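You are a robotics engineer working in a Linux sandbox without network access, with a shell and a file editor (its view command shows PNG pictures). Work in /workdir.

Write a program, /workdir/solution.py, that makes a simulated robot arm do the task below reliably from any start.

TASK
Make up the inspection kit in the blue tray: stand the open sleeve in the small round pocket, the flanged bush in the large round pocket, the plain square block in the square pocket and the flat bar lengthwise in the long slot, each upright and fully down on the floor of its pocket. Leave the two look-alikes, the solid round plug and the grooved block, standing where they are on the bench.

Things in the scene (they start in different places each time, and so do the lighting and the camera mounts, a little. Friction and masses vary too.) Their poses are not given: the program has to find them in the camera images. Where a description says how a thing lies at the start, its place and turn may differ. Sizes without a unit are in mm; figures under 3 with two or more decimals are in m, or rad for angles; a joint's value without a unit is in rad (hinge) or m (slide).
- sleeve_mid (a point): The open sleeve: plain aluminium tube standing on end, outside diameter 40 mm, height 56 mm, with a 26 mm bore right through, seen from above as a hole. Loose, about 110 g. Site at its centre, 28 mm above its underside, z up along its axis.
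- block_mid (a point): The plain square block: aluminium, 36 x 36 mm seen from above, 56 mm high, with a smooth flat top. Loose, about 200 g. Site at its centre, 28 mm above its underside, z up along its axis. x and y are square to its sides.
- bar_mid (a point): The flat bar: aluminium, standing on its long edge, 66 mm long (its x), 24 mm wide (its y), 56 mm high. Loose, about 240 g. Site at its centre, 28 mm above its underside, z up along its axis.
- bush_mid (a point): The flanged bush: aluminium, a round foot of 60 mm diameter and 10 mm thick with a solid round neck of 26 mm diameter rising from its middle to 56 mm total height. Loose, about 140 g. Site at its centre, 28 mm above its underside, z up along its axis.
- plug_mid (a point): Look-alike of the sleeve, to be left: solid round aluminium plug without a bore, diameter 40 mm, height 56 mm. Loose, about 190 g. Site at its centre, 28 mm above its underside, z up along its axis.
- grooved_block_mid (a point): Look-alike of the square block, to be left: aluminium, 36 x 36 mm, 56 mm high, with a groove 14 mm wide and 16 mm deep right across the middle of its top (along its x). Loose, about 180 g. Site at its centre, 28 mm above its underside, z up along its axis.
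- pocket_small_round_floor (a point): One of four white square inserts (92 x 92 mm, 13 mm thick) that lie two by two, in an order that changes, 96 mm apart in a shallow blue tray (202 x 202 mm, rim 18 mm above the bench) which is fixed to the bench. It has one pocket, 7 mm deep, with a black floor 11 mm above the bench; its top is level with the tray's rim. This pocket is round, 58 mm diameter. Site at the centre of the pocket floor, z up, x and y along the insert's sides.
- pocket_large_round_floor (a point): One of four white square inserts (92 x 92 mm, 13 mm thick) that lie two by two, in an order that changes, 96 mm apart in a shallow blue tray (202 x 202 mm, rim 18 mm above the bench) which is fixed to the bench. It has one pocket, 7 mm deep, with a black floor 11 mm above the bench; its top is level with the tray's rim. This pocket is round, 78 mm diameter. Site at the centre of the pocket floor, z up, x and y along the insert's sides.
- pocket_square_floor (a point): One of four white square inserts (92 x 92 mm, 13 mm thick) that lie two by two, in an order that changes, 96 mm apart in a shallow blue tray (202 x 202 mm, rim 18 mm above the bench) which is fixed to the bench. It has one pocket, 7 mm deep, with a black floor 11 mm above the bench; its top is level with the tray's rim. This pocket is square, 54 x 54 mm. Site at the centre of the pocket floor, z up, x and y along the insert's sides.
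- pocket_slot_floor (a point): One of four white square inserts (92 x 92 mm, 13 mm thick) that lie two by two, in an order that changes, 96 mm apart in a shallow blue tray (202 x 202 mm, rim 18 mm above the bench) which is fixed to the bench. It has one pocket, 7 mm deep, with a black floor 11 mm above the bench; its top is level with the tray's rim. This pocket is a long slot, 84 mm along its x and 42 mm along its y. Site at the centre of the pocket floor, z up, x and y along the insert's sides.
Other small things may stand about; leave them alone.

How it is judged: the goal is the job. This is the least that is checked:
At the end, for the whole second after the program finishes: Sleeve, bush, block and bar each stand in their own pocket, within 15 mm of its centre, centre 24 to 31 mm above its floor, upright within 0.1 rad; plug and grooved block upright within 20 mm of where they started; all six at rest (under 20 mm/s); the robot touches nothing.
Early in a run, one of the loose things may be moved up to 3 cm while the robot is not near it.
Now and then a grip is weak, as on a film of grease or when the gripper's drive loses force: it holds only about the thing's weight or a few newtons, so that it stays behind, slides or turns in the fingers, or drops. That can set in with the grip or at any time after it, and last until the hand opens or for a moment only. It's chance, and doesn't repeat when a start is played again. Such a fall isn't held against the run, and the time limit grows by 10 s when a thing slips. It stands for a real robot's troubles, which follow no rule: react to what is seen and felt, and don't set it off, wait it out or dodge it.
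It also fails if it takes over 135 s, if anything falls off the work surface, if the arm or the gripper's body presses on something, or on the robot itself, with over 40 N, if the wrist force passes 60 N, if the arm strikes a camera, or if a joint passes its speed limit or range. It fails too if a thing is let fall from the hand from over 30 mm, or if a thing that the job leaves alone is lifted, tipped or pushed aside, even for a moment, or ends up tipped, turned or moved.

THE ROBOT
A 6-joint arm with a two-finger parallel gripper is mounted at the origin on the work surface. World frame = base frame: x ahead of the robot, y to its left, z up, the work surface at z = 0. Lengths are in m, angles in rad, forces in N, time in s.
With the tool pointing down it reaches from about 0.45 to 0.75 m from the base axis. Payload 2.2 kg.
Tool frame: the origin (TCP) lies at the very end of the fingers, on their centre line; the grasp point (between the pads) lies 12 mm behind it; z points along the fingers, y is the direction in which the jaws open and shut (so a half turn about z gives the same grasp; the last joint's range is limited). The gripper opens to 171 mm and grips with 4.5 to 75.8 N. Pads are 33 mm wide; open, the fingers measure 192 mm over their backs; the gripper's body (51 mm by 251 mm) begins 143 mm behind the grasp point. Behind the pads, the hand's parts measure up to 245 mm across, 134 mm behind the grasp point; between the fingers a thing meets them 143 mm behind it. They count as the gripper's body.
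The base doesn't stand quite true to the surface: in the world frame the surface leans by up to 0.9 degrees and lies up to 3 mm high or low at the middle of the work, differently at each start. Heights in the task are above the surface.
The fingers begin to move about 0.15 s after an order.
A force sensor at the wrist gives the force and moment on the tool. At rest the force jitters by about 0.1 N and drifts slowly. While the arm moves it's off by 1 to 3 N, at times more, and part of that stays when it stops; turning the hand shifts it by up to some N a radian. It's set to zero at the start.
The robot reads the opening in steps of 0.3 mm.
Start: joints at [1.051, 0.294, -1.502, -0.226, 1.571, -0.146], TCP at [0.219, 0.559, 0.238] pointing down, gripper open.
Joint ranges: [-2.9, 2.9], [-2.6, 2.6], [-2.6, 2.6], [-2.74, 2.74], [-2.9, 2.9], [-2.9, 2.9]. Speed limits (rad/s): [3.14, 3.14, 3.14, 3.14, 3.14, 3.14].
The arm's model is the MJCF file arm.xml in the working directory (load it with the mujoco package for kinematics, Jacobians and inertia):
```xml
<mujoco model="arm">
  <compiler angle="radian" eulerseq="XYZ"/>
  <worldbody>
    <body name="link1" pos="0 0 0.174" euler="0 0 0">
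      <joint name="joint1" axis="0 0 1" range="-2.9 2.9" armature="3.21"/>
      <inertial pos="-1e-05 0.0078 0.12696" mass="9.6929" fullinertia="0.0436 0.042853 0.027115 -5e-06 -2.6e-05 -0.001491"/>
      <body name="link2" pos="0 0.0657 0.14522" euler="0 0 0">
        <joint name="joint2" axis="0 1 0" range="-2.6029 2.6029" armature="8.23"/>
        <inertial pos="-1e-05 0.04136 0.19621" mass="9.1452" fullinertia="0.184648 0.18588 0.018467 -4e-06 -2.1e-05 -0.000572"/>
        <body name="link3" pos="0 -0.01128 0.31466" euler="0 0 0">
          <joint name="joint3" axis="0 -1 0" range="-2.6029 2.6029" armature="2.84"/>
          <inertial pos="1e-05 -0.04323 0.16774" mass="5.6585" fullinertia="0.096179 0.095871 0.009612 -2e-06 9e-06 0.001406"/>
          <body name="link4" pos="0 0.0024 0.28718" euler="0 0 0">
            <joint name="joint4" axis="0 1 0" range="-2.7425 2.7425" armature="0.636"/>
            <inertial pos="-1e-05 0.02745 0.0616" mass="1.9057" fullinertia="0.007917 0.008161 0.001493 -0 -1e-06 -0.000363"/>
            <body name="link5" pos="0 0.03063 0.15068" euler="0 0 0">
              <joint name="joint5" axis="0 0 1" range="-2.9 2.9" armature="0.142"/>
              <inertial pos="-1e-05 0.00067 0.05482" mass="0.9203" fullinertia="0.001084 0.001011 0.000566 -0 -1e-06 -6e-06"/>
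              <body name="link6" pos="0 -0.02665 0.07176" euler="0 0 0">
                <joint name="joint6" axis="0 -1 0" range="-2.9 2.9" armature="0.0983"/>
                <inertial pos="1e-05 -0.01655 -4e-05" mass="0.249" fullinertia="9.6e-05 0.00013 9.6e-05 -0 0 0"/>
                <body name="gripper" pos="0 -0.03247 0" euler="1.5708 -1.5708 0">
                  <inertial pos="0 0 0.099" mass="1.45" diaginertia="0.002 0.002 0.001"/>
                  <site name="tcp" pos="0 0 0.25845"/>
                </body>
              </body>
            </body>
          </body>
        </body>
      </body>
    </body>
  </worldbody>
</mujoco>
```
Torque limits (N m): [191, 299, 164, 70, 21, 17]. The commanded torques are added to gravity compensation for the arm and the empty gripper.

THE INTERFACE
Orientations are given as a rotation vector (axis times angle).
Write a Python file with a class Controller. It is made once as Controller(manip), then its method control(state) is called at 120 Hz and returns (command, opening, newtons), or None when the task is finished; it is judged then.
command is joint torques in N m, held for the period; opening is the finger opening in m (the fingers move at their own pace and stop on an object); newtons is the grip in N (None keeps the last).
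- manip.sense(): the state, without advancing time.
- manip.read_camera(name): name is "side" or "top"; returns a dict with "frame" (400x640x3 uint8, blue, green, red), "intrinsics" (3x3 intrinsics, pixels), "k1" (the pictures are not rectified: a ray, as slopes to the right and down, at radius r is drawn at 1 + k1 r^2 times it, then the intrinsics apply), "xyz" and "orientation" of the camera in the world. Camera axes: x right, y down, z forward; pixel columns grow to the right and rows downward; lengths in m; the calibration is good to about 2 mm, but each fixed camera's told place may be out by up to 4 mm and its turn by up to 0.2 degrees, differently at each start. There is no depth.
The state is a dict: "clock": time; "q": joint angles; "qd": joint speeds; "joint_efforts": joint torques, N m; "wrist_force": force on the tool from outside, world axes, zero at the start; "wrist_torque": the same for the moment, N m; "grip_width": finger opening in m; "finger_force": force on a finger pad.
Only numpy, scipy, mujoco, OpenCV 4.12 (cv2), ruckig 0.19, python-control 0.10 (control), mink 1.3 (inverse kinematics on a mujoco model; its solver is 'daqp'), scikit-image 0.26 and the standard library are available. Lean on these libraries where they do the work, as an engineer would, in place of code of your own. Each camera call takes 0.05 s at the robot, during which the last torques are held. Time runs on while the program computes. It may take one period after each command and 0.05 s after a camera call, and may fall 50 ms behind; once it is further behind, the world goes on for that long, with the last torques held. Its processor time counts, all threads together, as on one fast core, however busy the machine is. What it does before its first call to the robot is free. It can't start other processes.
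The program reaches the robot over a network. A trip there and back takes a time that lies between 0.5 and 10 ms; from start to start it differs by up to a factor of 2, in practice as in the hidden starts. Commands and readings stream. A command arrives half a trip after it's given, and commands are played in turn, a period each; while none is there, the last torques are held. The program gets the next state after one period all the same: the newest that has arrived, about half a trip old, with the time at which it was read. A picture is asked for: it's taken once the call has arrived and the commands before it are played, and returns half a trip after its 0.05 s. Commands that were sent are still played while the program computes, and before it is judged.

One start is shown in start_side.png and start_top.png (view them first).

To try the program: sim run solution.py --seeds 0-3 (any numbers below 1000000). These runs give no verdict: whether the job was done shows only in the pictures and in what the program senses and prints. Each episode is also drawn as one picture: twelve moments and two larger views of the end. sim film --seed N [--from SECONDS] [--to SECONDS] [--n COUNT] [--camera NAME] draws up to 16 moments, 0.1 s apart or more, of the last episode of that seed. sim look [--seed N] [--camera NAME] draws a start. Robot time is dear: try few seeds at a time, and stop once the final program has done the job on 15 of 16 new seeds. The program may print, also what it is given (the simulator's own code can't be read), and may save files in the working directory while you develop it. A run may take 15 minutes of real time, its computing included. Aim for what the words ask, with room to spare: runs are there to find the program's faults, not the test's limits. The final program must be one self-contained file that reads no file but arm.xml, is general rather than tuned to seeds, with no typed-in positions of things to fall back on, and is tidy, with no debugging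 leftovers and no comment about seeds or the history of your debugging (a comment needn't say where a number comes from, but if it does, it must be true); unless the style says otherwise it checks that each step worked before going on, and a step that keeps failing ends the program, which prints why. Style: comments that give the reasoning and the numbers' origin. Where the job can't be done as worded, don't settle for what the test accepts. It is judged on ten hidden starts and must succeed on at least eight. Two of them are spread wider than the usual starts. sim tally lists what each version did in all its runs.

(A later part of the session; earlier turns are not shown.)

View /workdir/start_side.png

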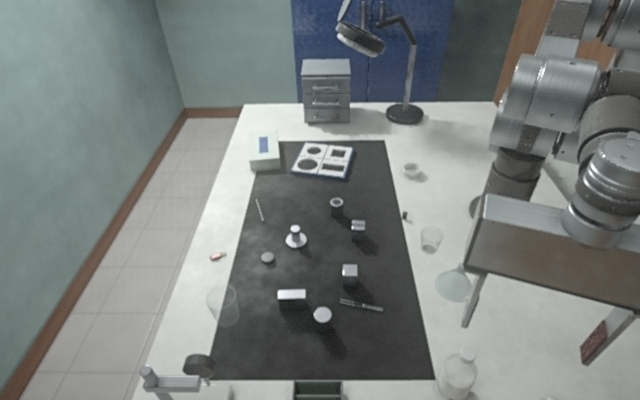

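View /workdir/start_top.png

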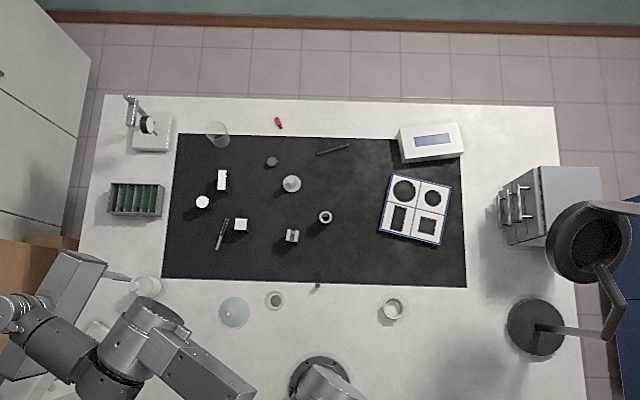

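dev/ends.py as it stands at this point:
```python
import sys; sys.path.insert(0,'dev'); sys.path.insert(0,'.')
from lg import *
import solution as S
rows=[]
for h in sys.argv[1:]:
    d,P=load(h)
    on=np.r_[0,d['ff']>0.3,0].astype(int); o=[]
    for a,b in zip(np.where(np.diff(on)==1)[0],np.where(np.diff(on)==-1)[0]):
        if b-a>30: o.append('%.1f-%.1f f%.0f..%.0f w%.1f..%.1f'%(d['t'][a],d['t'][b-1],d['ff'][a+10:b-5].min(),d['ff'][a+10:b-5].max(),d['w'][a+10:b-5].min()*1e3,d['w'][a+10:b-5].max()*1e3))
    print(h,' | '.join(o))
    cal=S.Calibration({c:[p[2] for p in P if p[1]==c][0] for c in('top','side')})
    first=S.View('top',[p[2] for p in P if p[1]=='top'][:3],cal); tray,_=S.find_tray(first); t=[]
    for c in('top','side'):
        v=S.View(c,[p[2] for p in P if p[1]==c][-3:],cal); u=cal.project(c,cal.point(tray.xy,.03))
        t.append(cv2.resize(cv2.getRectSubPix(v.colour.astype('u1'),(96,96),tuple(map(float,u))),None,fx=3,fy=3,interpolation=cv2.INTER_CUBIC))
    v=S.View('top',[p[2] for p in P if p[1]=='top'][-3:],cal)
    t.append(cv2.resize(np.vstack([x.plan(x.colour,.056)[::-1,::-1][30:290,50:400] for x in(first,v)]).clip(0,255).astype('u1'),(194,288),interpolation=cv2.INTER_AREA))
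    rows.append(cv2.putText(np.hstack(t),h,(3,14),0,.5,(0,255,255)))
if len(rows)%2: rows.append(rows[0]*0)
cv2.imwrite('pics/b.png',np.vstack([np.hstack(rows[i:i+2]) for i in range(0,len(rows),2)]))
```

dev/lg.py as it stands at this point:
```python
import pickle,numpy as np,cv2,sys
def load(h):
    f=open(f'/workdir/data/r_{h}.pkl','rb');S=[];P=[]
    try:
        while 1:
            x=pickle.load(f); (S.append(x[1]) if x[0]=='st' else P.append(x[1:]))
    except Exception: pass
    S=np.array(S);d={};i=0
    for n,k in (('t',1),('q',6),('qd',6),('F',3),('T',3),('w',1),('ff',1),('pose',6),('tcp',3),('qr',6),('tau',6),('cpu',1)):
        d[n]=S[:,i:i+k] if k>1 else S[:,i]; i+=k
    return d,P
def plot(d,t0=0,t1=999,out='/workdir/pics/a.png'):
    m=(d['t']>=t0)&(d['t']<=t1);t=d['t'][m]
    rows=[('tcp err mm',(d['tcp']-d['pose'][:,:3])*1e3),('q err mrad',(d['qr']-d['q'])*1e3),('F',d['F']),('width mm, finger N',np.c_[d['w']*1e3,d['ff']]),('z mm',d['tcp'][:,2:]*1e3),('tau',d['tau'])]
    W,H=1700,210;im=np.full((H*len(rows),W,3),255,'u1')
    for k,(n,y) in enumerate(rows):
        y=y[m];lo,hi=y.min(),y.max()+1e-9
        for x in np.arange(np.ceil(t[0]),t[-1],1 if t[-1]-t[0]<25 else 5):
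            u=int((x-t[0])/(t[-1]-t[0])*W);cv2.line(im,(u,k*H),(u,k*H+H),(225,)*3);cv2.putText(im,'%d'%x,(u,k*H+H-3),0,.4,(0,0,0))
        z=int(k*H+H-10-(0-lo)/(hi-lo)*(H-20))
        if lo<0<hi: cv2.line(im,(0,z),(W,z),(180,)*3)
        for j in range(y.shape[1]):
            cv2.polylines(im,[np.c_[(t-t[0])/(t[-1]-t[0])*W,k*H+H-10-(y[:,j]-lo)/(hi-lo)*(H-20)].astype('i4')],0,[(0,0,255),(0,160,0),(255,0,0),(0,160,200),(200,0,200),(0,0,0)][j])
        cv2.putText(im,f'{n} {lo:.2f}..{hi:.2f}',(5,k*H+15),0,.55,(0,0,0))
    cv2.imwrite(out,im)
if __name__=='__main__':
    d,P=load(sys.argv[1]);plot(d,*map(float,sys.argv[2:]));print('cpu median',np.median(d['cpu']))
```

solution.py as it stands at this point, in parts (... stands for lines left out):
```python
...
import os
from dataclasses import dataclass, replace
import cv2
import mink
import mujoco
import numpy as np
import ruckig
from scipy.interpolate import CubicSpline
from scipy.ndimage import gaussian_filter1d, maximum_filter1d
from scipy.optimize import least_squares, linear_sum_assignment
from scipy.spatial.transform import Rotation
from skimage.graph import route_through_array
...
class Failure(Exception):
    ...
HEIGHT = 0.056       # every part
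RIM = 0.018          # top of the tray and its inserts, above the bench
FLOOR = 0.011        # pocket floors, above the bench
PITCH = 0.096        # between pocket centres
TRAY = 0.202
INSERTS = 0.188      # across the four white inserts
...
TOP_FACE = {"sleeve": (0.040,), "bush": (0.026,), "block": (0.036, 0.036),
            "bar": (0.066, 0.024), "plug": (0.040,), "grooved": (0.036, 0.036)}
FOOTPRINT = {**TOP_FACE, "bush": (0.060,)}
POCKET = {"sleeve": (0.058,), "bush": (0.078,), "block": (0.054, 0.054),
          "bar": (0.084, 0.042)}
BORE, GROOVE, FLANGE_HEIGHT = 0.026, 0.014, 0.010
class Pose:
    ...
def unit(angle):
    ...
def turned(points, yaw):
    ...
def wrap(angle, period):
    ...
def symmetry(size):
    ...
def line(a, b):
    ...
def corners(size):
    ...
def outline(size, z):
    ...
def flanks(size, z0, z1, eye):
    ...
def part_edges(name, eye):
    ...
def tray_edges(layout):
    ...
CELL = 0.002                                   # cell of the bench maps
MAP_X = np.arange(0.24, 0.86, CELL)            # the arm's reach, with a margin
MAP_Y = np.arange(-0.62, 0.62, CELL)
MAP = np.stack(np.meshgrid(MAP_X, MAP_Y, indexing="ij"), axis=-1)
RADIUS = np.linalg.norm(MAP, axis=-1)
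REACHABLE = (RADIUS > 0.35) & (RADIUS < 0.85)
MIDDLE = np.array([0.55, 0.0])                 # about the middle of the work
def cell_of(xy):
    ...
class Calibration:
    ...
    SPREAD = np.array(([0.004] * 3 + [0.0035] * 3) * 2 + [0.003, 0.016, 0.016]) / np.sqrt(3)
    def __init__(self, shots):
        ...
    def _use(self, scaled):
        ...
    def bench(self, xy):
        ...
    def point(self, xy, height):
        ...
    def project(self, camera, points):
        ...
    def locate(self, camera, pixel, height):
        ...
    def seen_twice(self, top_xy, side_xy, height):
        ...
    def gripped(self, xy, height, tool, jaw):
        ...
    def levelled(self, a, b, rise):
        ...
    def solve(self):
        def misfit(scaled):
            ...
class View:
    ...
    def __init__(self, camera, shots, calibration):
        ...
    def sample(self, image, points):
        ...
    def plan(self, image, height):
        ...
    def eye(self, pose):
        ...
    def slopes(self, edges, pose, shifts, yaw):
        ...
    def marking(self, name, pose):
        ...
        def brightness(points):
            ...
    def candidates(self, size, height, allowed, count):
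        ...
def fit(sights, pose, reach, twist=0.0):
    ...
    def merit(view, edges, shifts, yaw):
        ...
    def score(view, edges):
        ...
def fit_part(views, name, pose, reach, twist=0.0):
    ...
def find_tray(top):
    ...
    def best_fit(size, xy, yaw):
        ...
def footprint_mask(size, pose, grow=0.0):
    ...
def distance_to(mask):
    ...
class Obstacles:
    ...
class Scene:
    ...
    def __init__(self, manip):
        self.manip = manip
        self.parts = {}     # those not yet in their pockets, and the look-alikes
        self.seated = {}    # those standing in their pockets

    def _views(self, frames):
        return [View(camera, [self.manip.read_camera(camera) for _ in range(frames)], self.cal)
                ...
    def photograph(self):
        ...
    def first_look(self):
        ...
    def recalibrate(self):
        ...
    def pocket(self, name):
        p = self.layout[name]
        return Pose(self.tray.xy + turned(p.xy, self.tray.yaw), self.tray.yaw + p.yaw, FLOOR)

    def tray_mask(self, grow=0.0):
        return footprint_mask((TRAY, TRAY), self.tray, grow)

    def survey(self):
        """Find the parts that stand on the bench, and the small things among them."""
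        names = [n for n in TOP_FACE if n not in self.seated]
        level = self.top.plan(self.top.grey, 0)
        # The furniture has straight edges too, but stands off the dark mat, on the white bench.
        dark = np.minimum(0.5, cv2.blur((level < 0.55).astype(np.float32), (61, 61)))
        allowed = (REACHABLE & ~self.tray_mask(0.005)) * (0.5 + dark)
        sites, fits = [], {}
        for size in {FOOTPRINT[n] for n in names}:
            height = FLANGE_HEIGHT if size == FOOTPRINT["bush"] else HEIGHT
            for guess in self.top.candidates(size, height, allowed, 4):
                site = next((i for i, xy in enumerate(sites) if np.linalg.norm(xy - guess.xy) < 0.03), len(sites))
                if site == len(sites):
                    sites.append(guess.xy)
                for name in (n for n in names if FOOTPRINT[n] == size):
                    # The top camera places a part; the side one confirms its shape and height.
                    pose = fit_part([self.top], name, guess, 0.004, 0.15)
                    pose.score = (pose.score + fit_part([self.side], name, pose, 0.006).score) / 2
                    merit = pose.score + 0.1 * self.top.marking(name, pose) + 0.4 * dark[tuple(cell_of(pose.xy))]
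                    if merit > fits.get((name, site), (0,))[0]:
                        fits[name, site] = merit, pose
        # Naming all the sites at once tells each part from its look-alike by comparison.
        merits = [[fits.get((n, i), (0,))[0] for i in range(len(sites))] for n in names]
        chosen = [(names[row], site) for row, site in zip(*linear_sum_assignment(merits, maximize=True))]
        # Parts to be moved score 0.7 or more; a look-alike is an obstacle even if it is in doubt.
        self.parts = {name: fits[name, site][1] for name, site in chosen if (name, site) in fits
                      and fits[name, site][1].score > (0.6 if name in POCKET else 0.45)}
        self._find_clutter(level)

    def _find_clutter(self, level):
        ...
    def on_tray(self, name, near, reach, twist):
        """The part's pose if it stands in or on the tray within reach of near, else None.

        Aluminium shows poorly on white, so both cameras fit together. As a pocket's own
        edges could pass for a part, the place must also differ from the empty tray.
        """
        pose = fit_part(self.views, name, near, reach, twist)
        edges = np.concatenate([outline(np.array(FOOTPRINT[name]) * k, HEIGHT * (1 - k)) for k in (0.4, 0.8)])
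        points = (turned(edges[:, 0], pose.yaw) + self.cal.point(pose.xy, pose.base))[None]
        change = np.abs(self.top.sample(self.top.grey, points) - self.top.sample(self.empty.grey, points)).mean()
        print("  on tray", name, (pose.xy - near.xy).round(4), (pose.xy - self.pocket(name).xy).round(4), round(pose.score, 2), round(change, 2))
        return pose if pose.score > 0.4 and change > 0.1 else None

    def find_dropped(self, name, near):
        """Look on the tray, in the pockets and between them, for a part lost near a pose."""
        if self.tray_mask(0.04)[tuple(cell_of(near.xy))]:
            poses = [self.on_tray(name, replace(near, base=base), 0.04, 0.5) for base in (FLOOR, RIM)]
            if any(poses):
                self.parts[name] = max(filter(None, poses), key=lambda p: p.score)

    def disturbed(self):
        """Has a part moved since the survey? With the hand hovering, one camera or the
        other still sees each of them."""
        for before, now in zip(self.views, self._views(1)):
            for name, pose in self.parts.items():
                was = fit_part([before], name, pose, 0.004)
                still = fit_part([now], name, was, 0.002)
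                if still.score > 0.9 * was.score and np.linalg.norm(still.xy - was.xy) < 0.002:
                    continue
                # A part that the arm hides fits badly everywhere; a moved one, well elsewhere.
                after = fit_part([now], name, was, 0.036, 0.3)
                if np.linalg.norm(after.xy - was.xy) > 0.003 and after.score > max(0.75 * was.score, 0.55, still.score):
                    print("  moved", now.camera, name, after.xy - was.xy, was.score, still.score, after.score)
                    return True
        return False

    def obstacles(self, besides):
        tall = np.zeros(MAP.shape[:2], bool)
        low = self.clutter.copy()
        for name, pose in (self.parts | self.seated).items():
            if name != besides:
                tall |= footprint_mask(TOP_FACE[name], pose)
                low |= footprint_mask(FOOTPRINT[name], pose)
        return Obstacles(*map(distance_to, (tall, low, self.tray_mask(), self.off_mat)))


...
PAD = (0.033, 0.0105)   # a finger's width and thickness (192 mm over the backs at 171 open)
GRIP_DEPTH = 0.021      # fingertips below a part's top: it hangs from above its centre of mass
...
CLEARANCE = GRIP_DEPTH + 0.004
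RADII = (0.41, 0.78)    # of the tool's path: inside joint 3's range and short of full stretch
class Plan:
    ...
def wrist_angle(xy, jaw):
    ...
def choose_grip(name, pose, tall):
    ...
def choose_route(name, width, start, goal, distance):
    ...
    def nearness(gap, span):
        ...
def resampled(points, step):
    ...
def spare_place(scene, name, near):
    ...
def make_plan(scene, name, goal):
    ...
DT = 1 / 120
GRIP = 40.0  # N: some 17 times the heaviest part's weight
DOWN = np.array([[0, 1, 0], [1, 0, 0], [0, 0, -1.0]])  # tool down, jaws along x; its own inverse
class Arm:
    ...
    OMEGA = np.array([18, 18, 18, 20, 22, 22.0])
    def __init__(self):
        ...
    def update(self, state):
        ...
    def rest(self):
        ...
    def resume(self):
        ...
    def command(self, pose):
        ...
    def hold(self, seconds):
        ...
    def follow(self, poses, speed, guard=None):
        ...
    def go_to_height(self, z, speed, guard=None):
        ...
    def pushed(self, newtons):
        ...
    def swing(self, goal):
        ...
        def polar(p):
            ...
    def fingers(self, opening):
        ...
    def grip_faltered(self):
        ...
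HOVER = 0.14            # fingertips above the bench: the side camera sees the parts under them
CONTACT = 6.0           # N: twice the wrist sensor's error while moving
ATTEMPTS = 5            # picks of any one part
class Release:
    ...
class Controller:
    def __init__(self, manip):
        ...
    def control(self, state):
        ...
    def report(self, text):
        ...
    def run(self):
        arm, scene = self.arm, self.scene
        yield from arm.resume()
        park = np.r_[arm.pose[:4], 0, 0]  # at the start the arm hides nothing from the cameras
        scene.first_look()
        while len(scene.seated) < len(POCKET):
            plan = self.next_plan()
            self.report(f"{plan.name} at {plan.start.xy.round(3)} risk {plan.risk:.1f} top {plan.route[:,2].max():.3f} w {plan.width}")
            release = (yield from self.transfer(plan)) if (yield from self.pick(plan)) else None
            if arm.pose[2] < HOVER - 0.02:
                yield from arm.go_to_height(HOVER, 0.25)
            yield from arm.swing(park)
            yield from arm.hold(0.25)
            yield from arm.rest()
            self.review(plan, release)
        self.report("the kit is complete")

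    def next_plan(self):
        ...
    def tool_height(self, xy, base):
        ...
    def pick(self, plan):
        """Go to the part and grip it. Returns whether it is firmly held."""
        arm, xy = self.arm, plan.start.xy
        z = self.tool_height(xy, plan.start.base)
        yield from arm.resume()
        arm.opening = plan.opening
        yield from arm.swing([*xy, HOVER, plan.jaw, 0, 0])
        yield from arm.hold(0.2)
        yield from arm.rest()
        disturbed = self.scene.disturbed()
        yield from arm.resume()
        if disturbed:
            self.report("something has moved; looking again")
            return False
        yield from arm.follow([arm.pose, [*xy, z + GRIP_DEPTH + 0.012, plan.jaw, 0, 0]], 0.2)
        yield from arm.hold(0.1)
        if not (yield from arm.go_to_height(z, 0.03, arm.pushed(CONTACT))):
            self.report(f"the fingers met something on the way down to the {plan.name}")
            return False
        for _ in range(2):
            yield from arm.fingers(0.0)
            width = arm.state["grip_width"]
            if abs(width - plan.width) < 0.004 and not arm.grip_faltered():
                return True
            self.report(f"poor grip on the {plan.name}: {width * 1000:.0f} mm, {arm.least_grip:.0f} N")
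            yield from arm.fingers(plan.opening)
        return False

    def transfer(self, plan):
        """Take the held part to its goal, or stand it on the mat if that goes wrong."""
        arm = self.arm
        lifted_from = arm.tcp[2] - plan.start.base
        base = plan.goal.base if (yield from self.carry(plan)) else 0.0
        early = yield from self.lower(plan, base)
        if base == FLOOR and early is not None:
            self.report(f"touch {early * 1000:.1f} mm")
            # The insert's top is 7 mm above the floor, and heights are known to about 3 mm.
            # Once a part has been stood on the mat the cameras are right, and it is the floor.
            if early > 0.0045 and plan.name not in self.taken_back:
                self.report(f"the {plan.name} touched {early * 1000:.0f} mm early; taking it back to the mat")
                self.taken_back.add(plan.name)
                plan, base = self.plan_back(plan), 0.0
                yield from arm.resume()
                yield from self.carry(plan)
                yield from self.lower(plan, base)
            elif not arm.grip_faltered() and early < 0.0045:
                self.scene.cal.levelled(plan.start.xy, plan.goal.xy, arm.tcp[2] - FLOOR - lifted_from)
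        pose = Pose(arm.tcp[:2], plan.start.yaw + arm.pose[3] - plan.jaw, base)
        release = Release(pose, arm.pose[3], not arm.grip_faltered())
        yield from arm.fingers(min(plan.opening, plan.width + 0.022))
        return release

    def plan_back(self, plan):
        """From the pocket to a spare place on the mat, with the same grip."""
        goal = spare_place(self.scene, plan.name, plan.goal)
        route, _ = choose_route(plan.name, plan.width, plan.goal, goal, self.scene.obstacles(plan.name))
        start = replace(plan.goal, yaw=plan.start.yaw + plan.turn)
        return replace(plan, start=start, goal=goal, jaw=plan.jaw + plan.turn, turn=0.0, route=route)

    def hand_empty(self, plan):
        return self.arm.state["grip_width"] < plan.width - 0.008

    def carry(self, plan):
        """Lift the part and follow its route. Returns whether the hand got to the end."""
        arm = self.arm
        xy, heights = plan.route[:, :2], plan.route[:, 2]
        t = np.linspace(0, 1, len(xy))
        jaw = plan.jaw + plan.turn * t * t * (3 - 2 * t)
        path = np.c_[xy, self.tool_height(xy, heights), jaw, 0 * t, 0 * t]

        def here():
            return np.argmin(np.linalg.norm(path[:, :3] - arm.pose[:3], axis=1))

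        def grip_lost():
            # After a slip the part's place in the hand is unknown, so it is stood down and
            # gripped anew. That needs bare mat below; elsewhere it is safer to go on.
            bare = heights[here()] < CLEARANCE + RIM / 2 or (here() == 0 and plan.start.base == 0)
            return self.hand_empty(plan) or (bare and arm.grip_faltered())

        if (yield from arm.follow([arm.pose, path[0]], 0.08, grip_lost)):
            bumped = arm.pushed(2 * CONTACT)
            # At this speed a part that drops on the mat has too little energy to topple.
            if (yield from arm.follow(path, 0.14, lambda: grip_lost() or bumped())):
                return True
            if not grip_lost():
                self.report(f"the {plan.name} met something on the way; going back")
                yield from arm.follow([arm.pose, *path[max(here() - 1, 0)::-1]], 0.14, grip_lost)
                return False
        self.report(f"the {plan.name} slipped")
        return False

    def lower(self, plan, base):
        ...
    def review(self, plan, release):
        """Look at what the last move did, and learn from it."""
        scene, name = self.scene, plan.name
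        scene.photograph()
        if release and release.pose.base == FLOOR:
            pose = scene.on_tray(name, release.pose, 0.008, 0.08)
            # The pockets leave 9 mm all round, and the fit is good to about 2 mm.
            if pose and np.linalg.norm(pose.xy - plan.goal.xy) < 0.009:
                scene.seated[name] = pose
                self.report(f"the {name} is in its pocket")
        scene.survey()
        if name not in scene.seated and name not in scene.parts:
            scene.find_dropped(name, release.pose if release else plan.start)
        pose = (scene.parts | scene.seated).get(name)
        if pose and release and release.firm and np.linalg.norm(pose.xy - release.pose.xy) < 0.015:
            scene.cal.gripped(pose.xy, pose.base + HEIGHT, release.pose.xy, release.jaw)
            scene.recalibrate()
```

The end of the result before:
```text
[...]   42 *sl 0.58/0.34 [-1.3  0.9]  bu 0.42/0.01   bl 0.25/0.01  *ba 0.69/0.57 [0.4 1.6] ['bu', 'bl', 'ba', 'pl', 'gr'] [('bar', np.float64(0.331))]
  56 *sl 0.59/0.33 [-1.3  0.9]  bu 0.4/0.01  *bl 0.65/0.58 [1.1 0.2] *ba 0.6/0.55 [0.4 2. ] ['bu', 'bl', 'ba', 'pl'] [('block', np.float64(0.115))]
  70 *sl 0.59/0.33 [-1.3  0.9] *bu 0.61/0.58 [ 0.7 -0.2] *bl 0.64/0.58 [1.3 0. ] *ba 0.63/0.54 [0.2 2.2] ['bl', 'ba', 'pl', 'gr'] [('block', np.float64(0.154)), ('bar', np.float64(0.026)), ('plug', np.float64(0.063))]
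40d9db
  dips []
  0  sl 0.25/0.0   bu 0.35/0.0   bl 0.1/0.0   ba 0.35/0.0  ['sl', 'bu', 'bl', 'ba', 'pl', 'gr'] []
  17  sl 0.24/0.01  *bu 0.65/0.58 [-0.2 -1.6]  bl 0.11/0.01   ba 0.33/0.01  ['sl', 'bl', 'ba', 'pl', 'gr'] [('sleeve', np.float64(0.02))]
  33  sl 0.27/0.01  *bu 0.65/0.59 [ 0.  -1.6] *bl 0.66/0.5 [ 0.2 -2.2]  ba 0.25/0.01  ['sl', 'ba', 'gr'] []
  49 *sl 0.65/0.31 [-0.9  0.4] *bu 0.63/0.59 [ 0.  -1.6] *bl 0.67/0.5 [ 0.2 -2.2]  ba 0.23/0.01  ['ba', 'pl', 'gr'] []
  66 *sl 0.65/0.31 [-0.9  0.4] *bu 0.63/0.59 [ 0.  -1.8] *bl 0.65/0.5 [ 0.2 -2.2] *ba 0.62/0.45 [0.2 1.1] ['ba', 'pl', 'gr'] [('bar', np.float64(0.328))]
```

```bash
cd /workdir; python - <<'E'
s=open('solution.py').read()
def rep(a,b):
    global s
    assert s.count(a)==1,(s.count(a),a)
    s=s.replace(a,b)
rep('''    def survey(self):
        """Find the parts that stand on the bench, and the small things among them."""
''','''    def survey(self):
        """Find the parts that stand on the bench, and the small things among them.

        A part already known is only accepted near where it was last, so that nothing else
        takes its name when it is lost.
        """
''')
rep('''                    # The top camera places a part;''','''                    if name in self.last_known and np.linalg.norm(guess.xy - self.last_known[name]) > 0.06:
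                        continue
                    # The top camera places a part;''')
rep('''                    merit = pose.score + 0.1 * self.top.marking(name, pose) + 0.4 * dark[tuple(cell_of(pose.xy))]
                    if merit > fits''','''                    marking = self.top.marking(name, pose)
                    merit = pose.score + 0.1 * marking + 0.4 * dark[tuple(cell_of(pose.xy))]
                    if marking > -0.7 and merit > fits''')
rep("        self._find_clutter(level)\n","        self.last_known.update({name: pose.xy for name, pose in self.parts.items()})\n        self._find_clutter(level)\n")
rep("in their pockets\n\n    def _views","in their pockets\n        self.last_known = {}\n\n    def _views")
rep("pose.score > 0.4 and change > 0.1","pose.score > 0.33 and change > 0.12")
rep("        scene.survey()\n        if name not in","        if release:\n            scene.last_known[name] = release.pose.xy\n        scene.survey()\n        if name not in")
open('solution.py','w').write(s)
E
cat > dev/t6.py <<'E'
import sys; sys.path.insert(0,'dev'); sys.path.insert(0,'.')
from lg import *
import solution as S
class M:
    def read_camera(s,c):
        l=[p[2] for p in s.g if p[1]==c]; s.i+=1; return l[s.i%len(l)]
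ims=[]
for h in sys.argv[1:]:
    d,P=load(h); G={}
    for p in P: G.setdefault(p[0],[]).append(p)
    m=M(); m.i=0; sc=S.Scene(m); T=list(G); m.g=G[T[0]]; sc.first_look()
    now=S.View('side',[p[2] for p in G[T[1]]],sc.cal); was=S.fit_part([sc.side],'sleeve',sc.parts['sleeve'],.004); a=S.fit_part([now],'sleeve',was,.036)
    print(h,T[1],a.xy-was.xy,was.score,a.score)
    ims.append(np.vstack([v.colour[130:350,220:460] for v in(sc.side,now)]))
cv2.imwrite('pics/a.png',cv2.resize(np.hstack(ims),None,fx=1.8,fy=1.8).astype('u1'))
E
python dev/t6.py 0cfa4f a28f24 2a732d 40d9db
```

View /workdir/pics/a.png

```text
0cfa4f 4.4167 [0. 0.] 0.8148612208182907 0.7941935524915671
a28f24 3.8917 [0.         0.00022222] 0.8781282275380802 0.8798266374290813
2a732d 4.075 [0.00044444 0.        ] 0.8362389363482797 0.8218067847255439
40d9db 4.4583 [0.00022222 0.00044444] 0.8572952450619862 0.894982093030949
```

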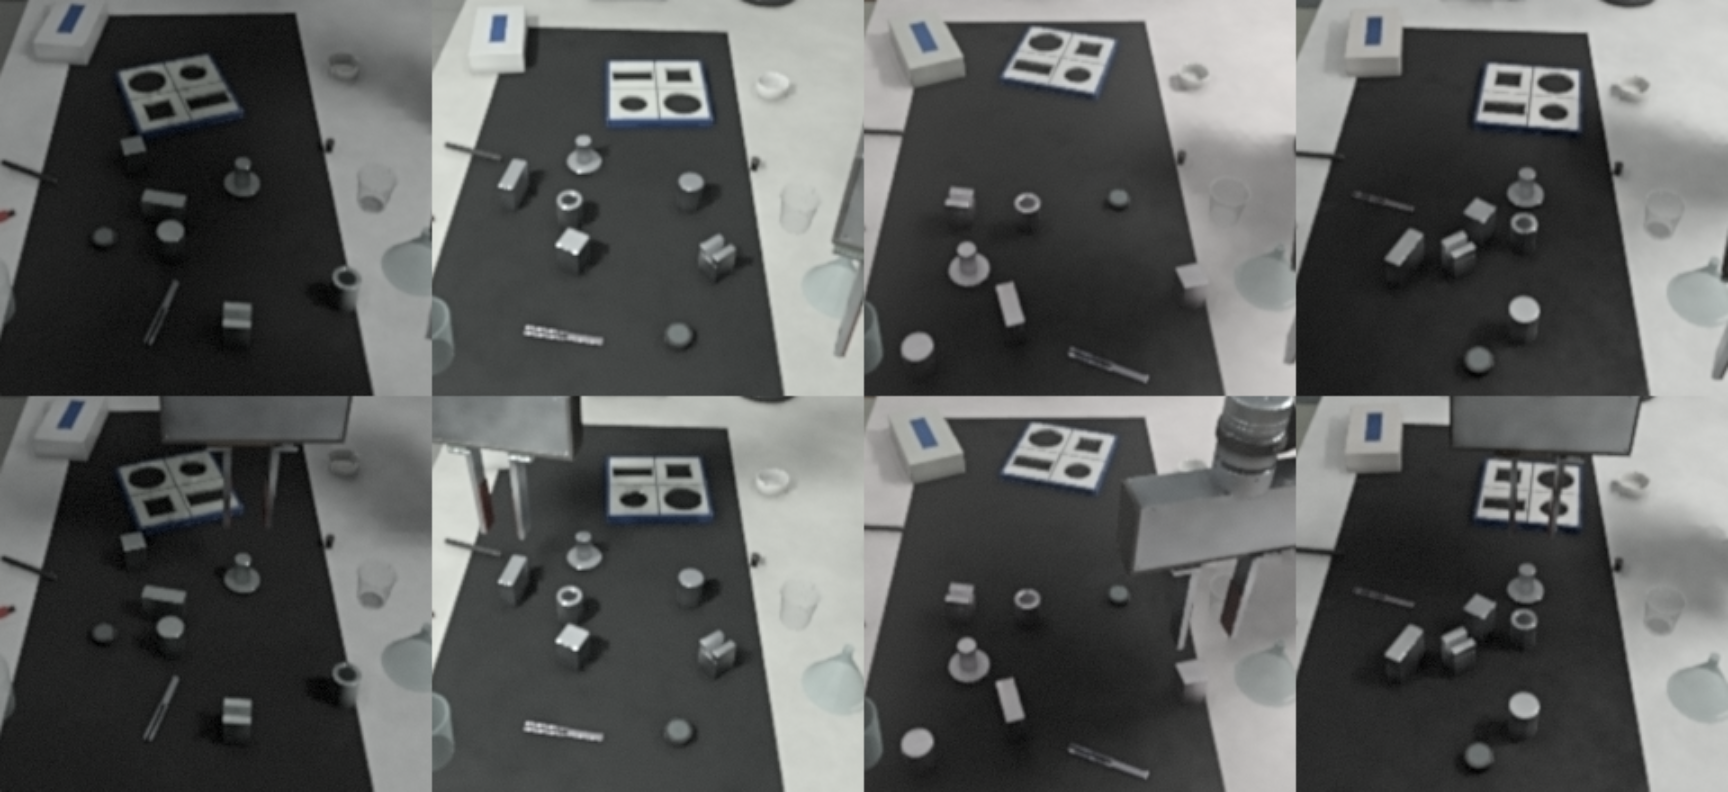

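```bash
cd /workdir; python - <<'E'
s=open('solution.py').read()
def rep(a,b):
    global s
    assert s.count(a)==1,(s.count(a),a)
    s=s.replace(a,b)
i=s.index("    def disturbed(self):"); j=s.index("    def obstacles(")
s=s[:i]+'''    def track(self, besides=None):
        """Follow any part that has moved since the survey, and say whether one has.

        With the hand over the mat, one camera or the other still sees each part.
        """
        pictures = list(zip(self.views, self._views(1)))
        for name, pose in self.parts.items():
            for before, now in pictures if name != besides else ():
                was = fit_part([before], name, pose, 0.004)
                still = fit_part([now], name, was, 0.002)
                if still.score > 0.9 * was.score and np.linalg.norm(still.xy - was.xy) < 0.002:
                    break
                # A part that the arm hides fits badly everywhere; a moved one, well elsewhere.
                after = fit_part([now], name, was, 0.036, 0.3)
                if np.linalg.norm(after.xy - was.xy) > 0.003 and after.score > max(0.75 * was.score, 0.55, still.score):
                    print("  moved", now.camera, name, after.xy - was.xy, was.score, still.score, after.score)
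                    self.parts[name] = after
                    return True
        return False

'''+s[j:]
rep("disturbed = self.scene.disturbed()","disturbed = self.scene.track()")
rep('''        arm = self.arm
        lifted_from = arm.tcp[2] - plan.start.base
''','''        arm = self.arm
        yield from arm.rest()
        if self.scene.track(besides=plan.name):
            plan = self.rerouted(plan)
        yield from arm.resume()
        lifted_from = arm.tcp[2] - plan.start.base
''')
rep('''                plan, base = self.plan_back(plan), 0.0
''','''                yield from arm.rest()
                plan, base = self.plan_back(plan), 0.0
''')
i=s.index("    def plan_back("); j=s.index("    def hand_empty(")
s=s[:i]+'''    def rerouted(self, plan):
        route, _ = choose_route(plan.name, plan.width, plan.start, plan.goal, self.scene.obstacles(plan.name))
        return replace(plan, route=route)

    def plan_back(self, plan):
        """From the pocket to a spare place on the mat, with the same grip."""
        start = replace(plan.goal, yaw=plan.start.yaw + plan.turn)
        goal = spare_place(self.scene, plan.name, start)
        return self.rerouted(replace(plan, start=start, goal=goal, jaw=plan.jaw + plan.turn, turn=0.0))

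'''+s[j:]
open('solution.py','w').write(s)
E
cat > dev/inject.py <<'E'

_L = Controller
FAULTS = __FAULTS__   # per attempt number: ('mat'|'tray', distance) / ('descent',) / ('rim', dx, dy)
class Controller(_L):
    n = -1; fault = None; until = -1; cur = None
    def next_plan(s):
        p = super().next_plan(); s.cur = p
        return p
    def transfer(s, p):
        s.n += 1; s.fault = FAULTS[s.n] if s.n < len(FAULTS) else None
        if s.fault and s.fault[0] == 'rim':
            p.route[:, :2] += np.outer(np.linspace(0, 1, len(p.route)), s.fault[1:]); print('INJECT rim'); s.fault = None
        return super().transfer(p)
    def control(s, st):
        r = super().control(st)
        f, p = s.fault, s.cur
        if r is not None and f:
            a = s.arm; d = np.linalg.norm(a.tcp[:2] - p.goal.xy)
            if (f[0] == 'mat' and np.linalg.norm(a.tcp[:2] - p.start.xy) > f[1]) or (f[0] == 'tray' and d < f[1]) or (f[0] == 'descent' and d < .002 and a.tcp[2] < s.tool_height(p.goal.xy, .038)):
                print('INJECT', f, p.name, st['clock']); s.until = st['clock'] + .07; s.fault = None
        if r is not None and st['clock'] < s.until: r = (r[0], p.width + .006, r[2])
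        return r
E
inj(){ sed "s/__FAULTS__/$2/" dev/inject.py > /tmp/i$1.py; cat solution.py dev/logger.py /tmp/i$1.py > inj$1.py; }
inj 1 "[('mat',.04),('mat',.04),('descent',),('rim',.012,0),None,('mat',.03)]"; inj 2 "[('tray',.06),None,None,('tray',.09)]"
sim run inj1.py --seeds 7; sim run inj2.py --seeds 8-9
```

```text
seed 7: ran (64.23 s, 3.85 s of it while the program computed)
  peaks (forces smoothed over 0.04 s; joint_speed as a share of its limit): {'wrist_N': 8.33, 'joint_speed': 0.29}
  printed:
    log 678aa6
      0.0 s: sleeve at [0.647 0.161] risk 0.9 top 0.043 w 0.04
      moved side bush [0.02288889 0.00777778] 0.8729822929007731 0.12384776881317748 0.8757655383035121
      4.6 s: something has moved; looking again
      7.4 s: sleeve at [0.647 0.162] risk 0.9 top 0.043 w 0.04
    INJECT ('mat', 0.04) sleeve 14.8667
     15.1 s: the sleeve slipped
     19.5 s: sleeve at [0.58  0.105] risk 0.8 top 0.043 w 0.04
    INJECT ('mat', 0.04) sleeve 26.975
     27.2 s: the sleeve slipped
     31.7 s: sleeve at [0.52  0.043] risk 0.7 top 0.043 w 0.04
    INJECT ('descent',) sleeve 42.0083
     42.5 s: touch 21.2 mm
     42.5 s: the sleeve touched 21 mm early; taking it back to the mat
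     42.6 s: the sleeve slipped
      on tray sleeve [-0.0038  0.0011] [-0.0022  0.0003] 0.57 0.29
      on tray sleeve [-0.0049  0.002 ] [-0.0033  0.0012] 0.68 0.28
     47.5 s: sleeve at [ 0.502 -0.214] risk 0.5 top 0.043 w 0.04
    INJECT rim
     62.1 s: stopped: the sleeve is not in its pocket after 5 attempts
seed 7 drawn, picture: /workdir/pics/film_37_7.png
1 run
seed 8: ran (64.92 s, 3.56 s of it while the program computed)
  peaks (forces smoothed over 0.04 s; joint_speed as a share of its limit): {'wrist_N': 6.52, 'joint_speed': 0.42}
  printed:
    log 81a719
      0.0 s: bar at [0.407 0.335] risk 1.5 top 0.043 w 0.024
      moved side sleeve [0.01666667 0.00466667] 0.9149328054251786 0.20816759965260193 0.9046175083878734
      3.1 s: something has moved; looking again
      4.5 s: bar at [0.407 0.335] risk 1.5 top 0.043 w 0.024
    INJECT ('tray', 0.06) bar 13.9083
     14.3 s: the bar slipped
      on tray bar [-0.0029  0.0367] [-0.0063  0.0398] 0.61 0.01
      on tray bar [-0.0044  0.0373] [-0.0078  0.0405] 0.46 0.01
     18.4 s: block at [0.448 0.449] risk 1.4 top 0.043 w 0.036
     30.6 s: touch 0.8 mm
      on tray block [-0.0029 -0.0002] [-0.0024 -0.0005] 0.65 0.51
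     34.4 s: the block is in its pocket
     34.4 s: bush at [0.601 0.207] risk 0.9 top 0.043 w 0.026
     46.2 s: touch -0.2 mm
      on tray bush [0.0007 0.0007] [0.0013 0.0004] 0.65 0.65
     50.5 s: the bush is in its pocket
     50.5 s: sleeve at [0.532 0.355] risk 0.9 top 0.043 w 0.04
    INJECT ('tray', 0.09) sleeve 58.65
     59.1 s: the sleeve slipped
      on tray sleeve [0.0138 0.0167] [0.0061 0.0467] 0.26 0.01
      on tray sleeve [-0.0338 -0.0009] [-0.0414  0.0292] 0.12 0.02
     62.9 s: stopped: cannot see the sleeve or the bar standing anywhere
seed 9: ran (100.26 s, 4.37 s of it while the program computed)
  peaks (forces smoothed over 0.04 s; joint_speed as a share of its limit): {'wrist_N': 5.86, 'joint_speed': 0.36}
  printed:
    log 5cd958
      0.0 s: sleeve at [0.488 0.133] risk 1.0 top 0.043 w 0.04
      moved top block [-0.01333333  0.01955556] 0.90879280803942 0.08279585654824625 0.8994808733207701
      4.5 s: something has moved; looking again
      7.2 s: bush at [0.605 0.187] risk 0.9 top 0.043 w 0.026
    INJECT ('tray', 0.06) bush 17.7
     18.1 s: the bush slipped
      on tray bush [0.0051 0.0011] [0.0011 0.0003] 0.63 0.58
      on tray bush [0.0033 0.0029] [-0.0007  0.0021] 0.64 0.59
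     22.9 s: bush at [ 0.589 -0.181] risk 0.5 top 0.043 w 0.026
     37.2 s: bush at [ 0.467 -0.212] risk 0.5 top 0.043 w 0.026
     47.8 s: touch 0.4 mm
      on tray bush [0.0002 0.    ] [ 0.0012 -0.0005] 0.67 0.59
     52.4 s: the bush is in its pocket
     52.4 s: sleeve at [0.485 0.133] risk 1.0 top 0.043 w 0.04
    INJECT ('tray', 0.09) sleeve 62.35
     62.8 s: the sleeve slipped
      on tray sleeve [-0.0229  0.0427] [-0.0019  0.0672] 0.38 0.0
      on tray sleeve [-0.0198  0.0191] [0.0012 0.0436] 0.22 0.01
     67.7 s: block at [0.434 0.068] risk 0.6 top 0.043 w 0.036
     78.4 s: touch 1.0 mm
      on tray block [0.0002 0.0033] [0.0007 0.0031] 0.66 0.49
     82.7 s: the block is in its pocket
     82.7 s: bar at [0.503 0.227] risk 0.8 top 0.043 w 0.024
     94.6 s: touch -0.1 mm
      on tray bar [-0.004   0.0044] [-0.0031  0.0043] 0.68 0.47
     98.5 s: the bar is in its pocket
     98.5 s: stopped: cannot see the sleeve standing anywhere
seed 8 drawn, picture: /workdir/pics/film_39_8.png
seed 9 drawn, picture: /workdir/pics/film_39_9.png
2 run
```

```bash
cd /workdir; python dev/ends.py 678aa6 81a719 5cd958; python dev/lg.py 81a719 11 16; sim film --seed 8 --from 13.8 --to 15.3 --n 16 --camera side
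```

View /workdir/pics/b.png

View /workdir/pics/a.png

```text
678aa6 13.6-15.0 f40..40 w39.4..39.4 | 25.7-27.1 f40..40 w39.1..39.1 | 37.9-42.2 f40..40 w38.7..38.7 | 42.3-43.2 f1..5 w0.3..41.5 | 53.9-57.5 f40..40 w38.7..38.7
81a719 9.3-14.1 f40..40 w23.7..23.7 | 23.1-30.8 f40..40 w35.9..35.9 | 40.4-46.4 f40..40 w25.1..25.1 | 55.2-58.8 f40..40 w39.1..39.1
5cd958 13.3-17.9 f40..40 w25.1..25.1 | 29.3-32.9 f40..40 w25.1..25.1 | 43.8-48.0 f40..40 w25.1..25.1 | 58.4-62.5 f40..40 w39.8..39.8 | 73.4-78.6 f40..40 w35.9..35.9 | 87.7-94.8 f36..40 w23.7..23.7
cpu median 0.0
picture: /workdir/pics/part_0_8.png
```

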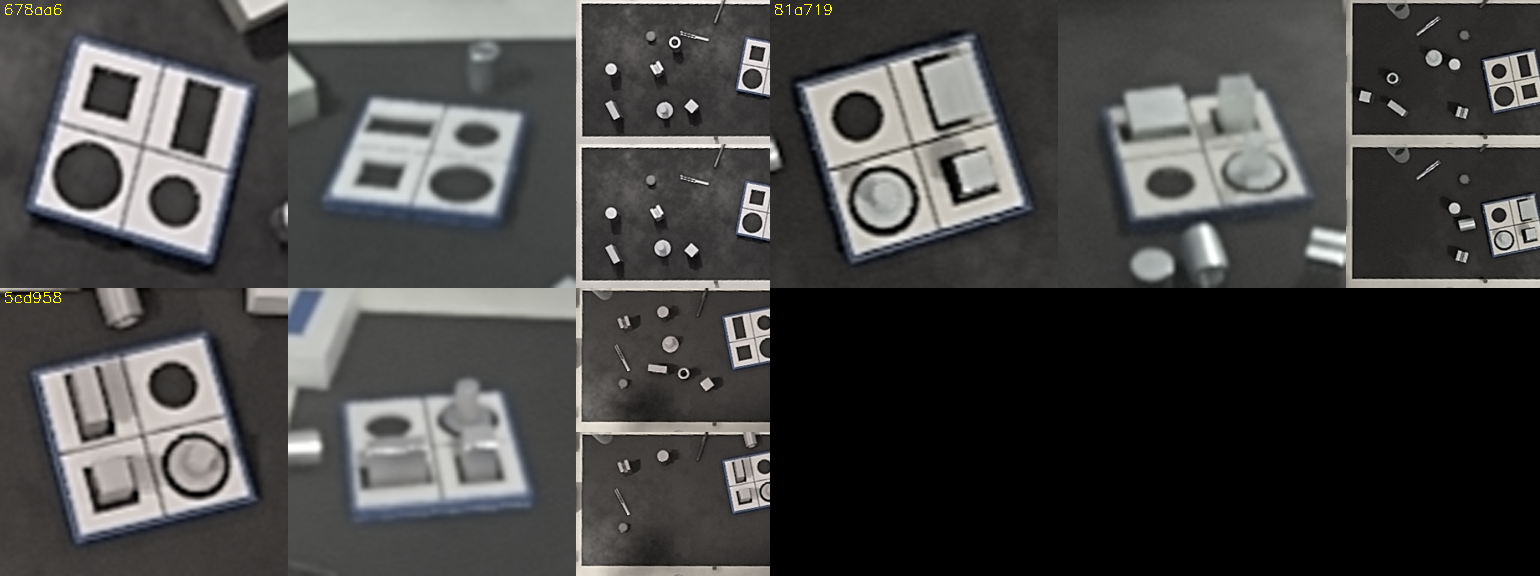

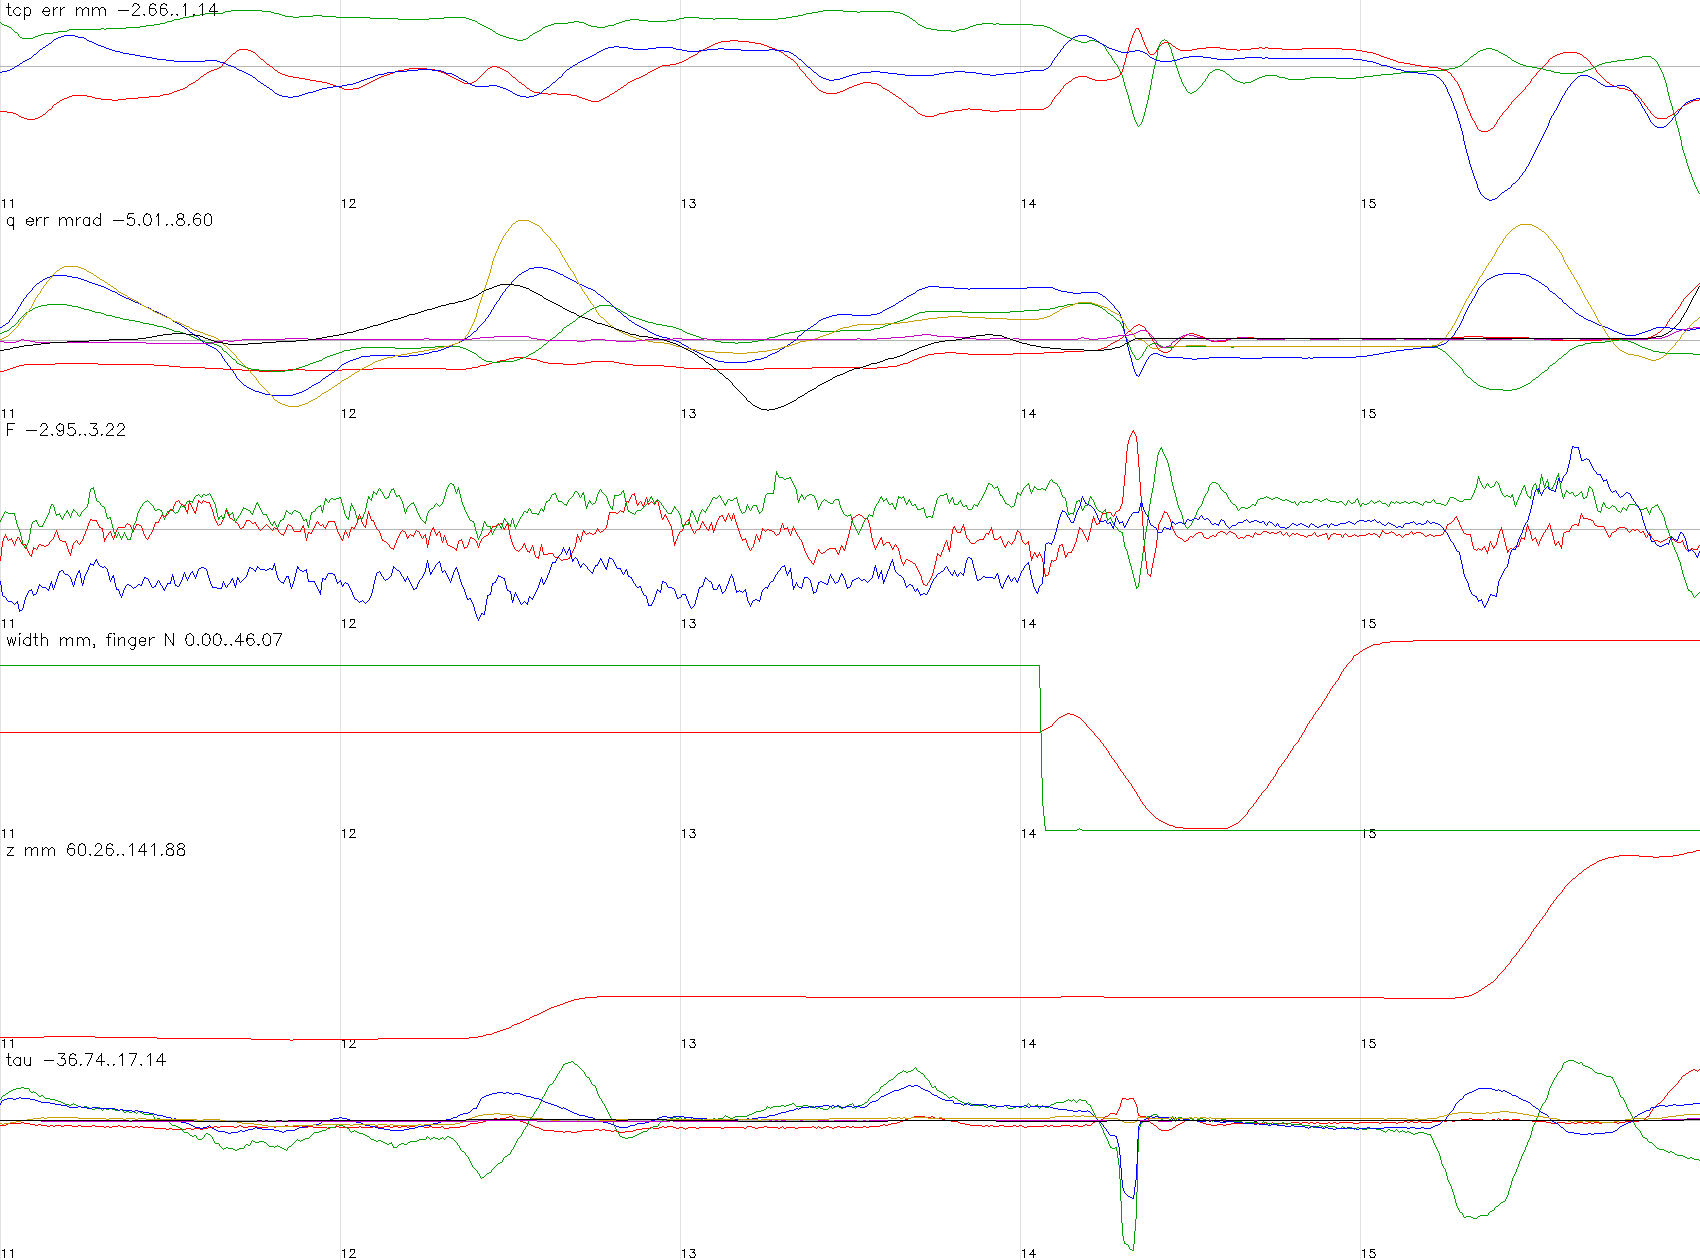

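```bash
cd /workdir; cat > dev/drop.py <<'E'
import mujoco, numpy as np, sys
from multiprocessing import Pool
def model(part,jaw,pocket):
    g={'block':('box','.018 .018 .028',.2),'bar':('box','.033 .012 .028',.24),'sleeve':('cylinder','.02 .028',.11)}[part]
    px,py=pocket
    w=''.join(f'<geom type="box" pos="{x} {y} .009" size="{a} {b} .009"/>' for x,y,a,b in[(-(.053+px)/2,0,(.053-px)/2,.1),((.1+px)/2,0,(.1-px)/2,.1),(0,(.1+py)/2,px,(.1-py)/2),(0,-(.1+py)/2,px,(.1-py)/2)])
    f=''.join(f'<body pos="0 {s*.005} .03" gravcomp="1"><joint name="f{i}" type="slide" axis="0 {s} 0" range="0 .05" damping="5" armature=".3"/><geom name="p{i}" type="box" size=".0165 .005 .03" mass=".05" priority="1" friction=".8" contype="2" conaffinity="4" solref=".004 1"/></body>' for i,s in enumerate((1,-1)))
    return mujoco.MjModel.from_xml_string(f'''<mujoco><compiler angle="radian"/><option timestep=".001" cone="elliptic" impratio="10" integrator="implicitfast"><flag multiccd="enable"/></option><default><geom friction=".5" solref=".005 1"/></default><worldbody><geom type="plane" size="1 1 1"/>{w}<geom type="box" pos="0 0 .0055" size=".045 .045 .0055"/>
<body name="h" gravcomp="1"><joint type="slide" axis="1 0 0" armature="1000"/><joint type="slide" axis="0 0 1" armature="1000"/><inertial pos="0 0 0" mass="1" diaginertia="1 1 1"/><body euler="0 0 {jaw}">{f}</body></body>
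<body name="o"><freejoint/><geom type="{g[0]}" size="{g[1]}" mass="{g[2]}" contype="5" conaffinity="1"/></body></worldbody><equality><joint joint1="f0" joint2="f1" solref=".003 1"/></equality></mujoco>'''),g[2]
def trial(a):
    part,depth,H,react,seed=a; r=np.random.default_rng(seed)
    jaw=r.choice([0,np.pi/2]) if part!='sleeve' else r.uniform(0,np.pi)
    pk={'block':(.027,.027),'sleeve':(.028,.028),'bar':(.042,.021) if jaw==0 else (.021,.042)}[part]
    m,mass=model(part,jaw,pk); d=mujoco.MjData(m); w={'block':.036,'bar':.024,'sleeve':.04}[part]
    x=-.16; z=H+.056-depth; off=r.normal(0,.002)
    d.qpos[:]=[x,z,w/2,w/2,x+off*np.cos(jaw),off*np.sin(jaw),H+.028,np.cos(jaw/2),0,0,np.sin(jaw/2)]
    onset=r.uniform(-.13,0); k=r.uniform(.4,1.0); grease=seed%2; tw=None; v=0; phase=0; seen=None; tp=0
    for i in range(6000):
        t=i*.001; N=40
        if tw is None and x>onset: tw=t
        if tw is not None:
            if grease: m.geom_friction[[m.geom('p0').id,m.geom('p1').id],0]=k*mass*9.81/80
            else: N=k*mass*9.81/1.6
            landed=any(c.geom1<6 for c in d.contact)
            if seen is None:
                if react!='go' and not grease: seen=t+.03
                elif d.qpos[2]*2<w-.008 or (react=='weigh' and landed): seen=t+(.1 if react=='weigh' else .02)
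        vz=0
        if phase==0:
            stop=seen is not None and t>seen
            v=max(0,v-.002) if stop else min(v+.0007,.14,np.sqrt(max(0,-2*.7*x)))
            if v==0 and t>.1: phase=1; tp=t
        elif phase==1:
            vz=-.02 if t>tp+.1 else 0
            if z<.011+.056-depth-.003 or d.qpos[2]*2<w-.008 or (t>tp+.2 and abs(d.qfrc_constraint[1])>6): phase=2; tp=t
        elif t>tp+.6: vz=.15
        if phase==2 and t>tp+1.5: break
        x+=v*.001; z+=vz*.001; d.qvel[0]=v+50*(x-d.qpos[0]); d.qvel[1]=vz+50*(z-d.qpos[1])
        d.qfrc_applied[2:4]=-N if phase<2 else np.clip(300*(w/2+.011-d.qpos[2])-15*d.qvel[2],-5,5)
        d.qvel[2:4]=np.clip(d.qvel[2:4],-.06,.06)
        mujoco.mj_step(m,d)
    return d.xmat[m.body('o').id][8]<np.cos(.6)
if __name__=='__main__':
  with Pool(4) as P:
    for depth,H,react in[(.021,.043,'go'),(.021,.043,'stop'),(.021,.025,'go'),(.021,.025,'stop'),(.021,.025,'weigh'),(.026,.03,'go'),(.026,.03,'stop'),(.026,.03,'weigh'),(.026,.026,'go'),(.026,.026,'stop'),(.026,.026,'weigh'),(.034,.028,'go'),(.034,.028,'stop'),(.034,.028,'weigh')]:
        o=[np.array(P.map(trial,[(p,depth,H,react,s) for s in range(80)])) for p in('sleeve','block','bar')]
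        print(depth,H,react,' toppled drive/grease:',[(round(float(x[::2].mean()),2),round(float(x[1::2].mean()),2)) for x in o],'all %.2f'%np.mean(o),flush=True)
E
time python dev/drop.py; python - <<'E'
import sys; sys.path.insert(0,'dev')
from lg import *
np.set_printoptions(precision=1,suppress=True,linewidth=220)
for h in 'f95bfc 2a732d 40d9db 5cd958'.split():
    d,_=load(h); w=d['ff']
    for i in np.where((w[1:]<39)&(w[:-1]>39)&(np.roll(w,-20)[1:]>39))[0]: print(h,d['t'][i],w[i:i+18],'\n   Fz',d['F'][i:i+18,2], d['tcp'][i]*1e3)
E
```

```text
0.021 0.043 go  toppled drive/grease: [(0.28, 0.12), (0.28, 0.25), (0.12, 0.17)] all 0.20
0.021 0.043 stop  toppled drive/grease: [(0.33, 0.12), (0.23, 0.25), (0.15, 0.17)] all 0.21
0.021 0.025 go  toppled drive/grease: [(0.17, 0.07), (0.2, 0.12), (0.17, 0.07)] all 0.14
0.021 0.025 stop  toppled drive/grease: [(0.1, 0.07), (0.12, 0.12), (0.1, 0.07)] all 0.10
0.021 0.025 weigh  toppled drive/grease: [(0.1, 0.07), (0.12, 0.07), (0.1, 0.1)] all 0.10
0.026 0.03 go  toppled drive/grease: [(0.1, 0.05), (0.2, 0.17), (0.17, 0.05)] all 0.12
0.026 0.03 stop  toppled drive/grease: [(0.07, 0.05), (0.1, 0.17), (0.1, 0.05)] all 0.09
0.026 0.03 weigh  toppled drive/grease: [(0.07, 0.05), (0.1, 0.07), (0.1, 0.07)] all 0.08
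0.026 0.026 go  toppled drive/grease: [(0.05, 0.07), (0.25, 0.25), (0.4, 0.07)] all 0.18
0.026 0.026 stop  toppled drive/grease: [(0.1, 0.07), (0.1, 0.25), (0.17, 0.07)] all 0.13
0.026 0.026 weigh  toppled drive/grease: [(0.1, 0.05), (0.1, 0.05), (0.17, 0.1)] all 0.10
0.034 0.028 go  toppled drive/grease: [(0.2, 0.38), (0.53, 0.45), (0.42, 0.23)] all 0.37
0.034 0.028 stop  toppled drive/grease: [(0.1, 0.38), (0.12, 0.45), (0.1, 0.23)] all 0.23
0.034 0.028 weigh  toppled drive/grease: [(0.1, 0.15), (0.12, 0.1), (0.1, 0.07)] all 0.11
f95bfc 50.7333 [40.  30.1 24.2 20.8 18.7 17.4 16.5 15.9 15.5 15.3 15.1 39.8 40.  40.  40.  40.  40.  40. ] 
   Fz [-2.7 -2.  -1.9 -1.8 -1.7 -1.3 -1.4 -1.2 -1.  -1.1 -1.3 -1.7 -1.8 -1.7 -1.6 -1.7 -2.  -2.2] [520.  105.4  60.7]
2a732d 9.3833 [39.7 30.1 23.5 19.8 17.5 16.1 15.2 14.6 14.2 40.  40.  40.  40.  40.  40.  40.  40.  40. ] 
   Fz [-2.8 -1.6 -1.8 -1.6 -1.6 -1.3 -1.4 -0.9 -1.  -0.9 -1.5 -1.2 -1.4 -1.6 -1.8 -1.7 -1.8 -1.6] [495.1 102.7  59.5]
2a732d 50.5083 [39.1 32.7 39.9 40.  40.  40.  40.  40.  40.  40.  40.  40.  40.  40.  40.  40.  40.  40. ] 
   Fz [-1.1 -1.3 -1.2 -1.1 -1.  -1.1 -1.1 -1.1 -1.1 -0.9 -1.1 -1.1 -1.2 -1.2 -1.4 -1.4 -1.3 -1.4] [ 476.4 -228.1   63.6]

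real	1m45.187s
user	6m24.891s
sys	0m0.287s
```

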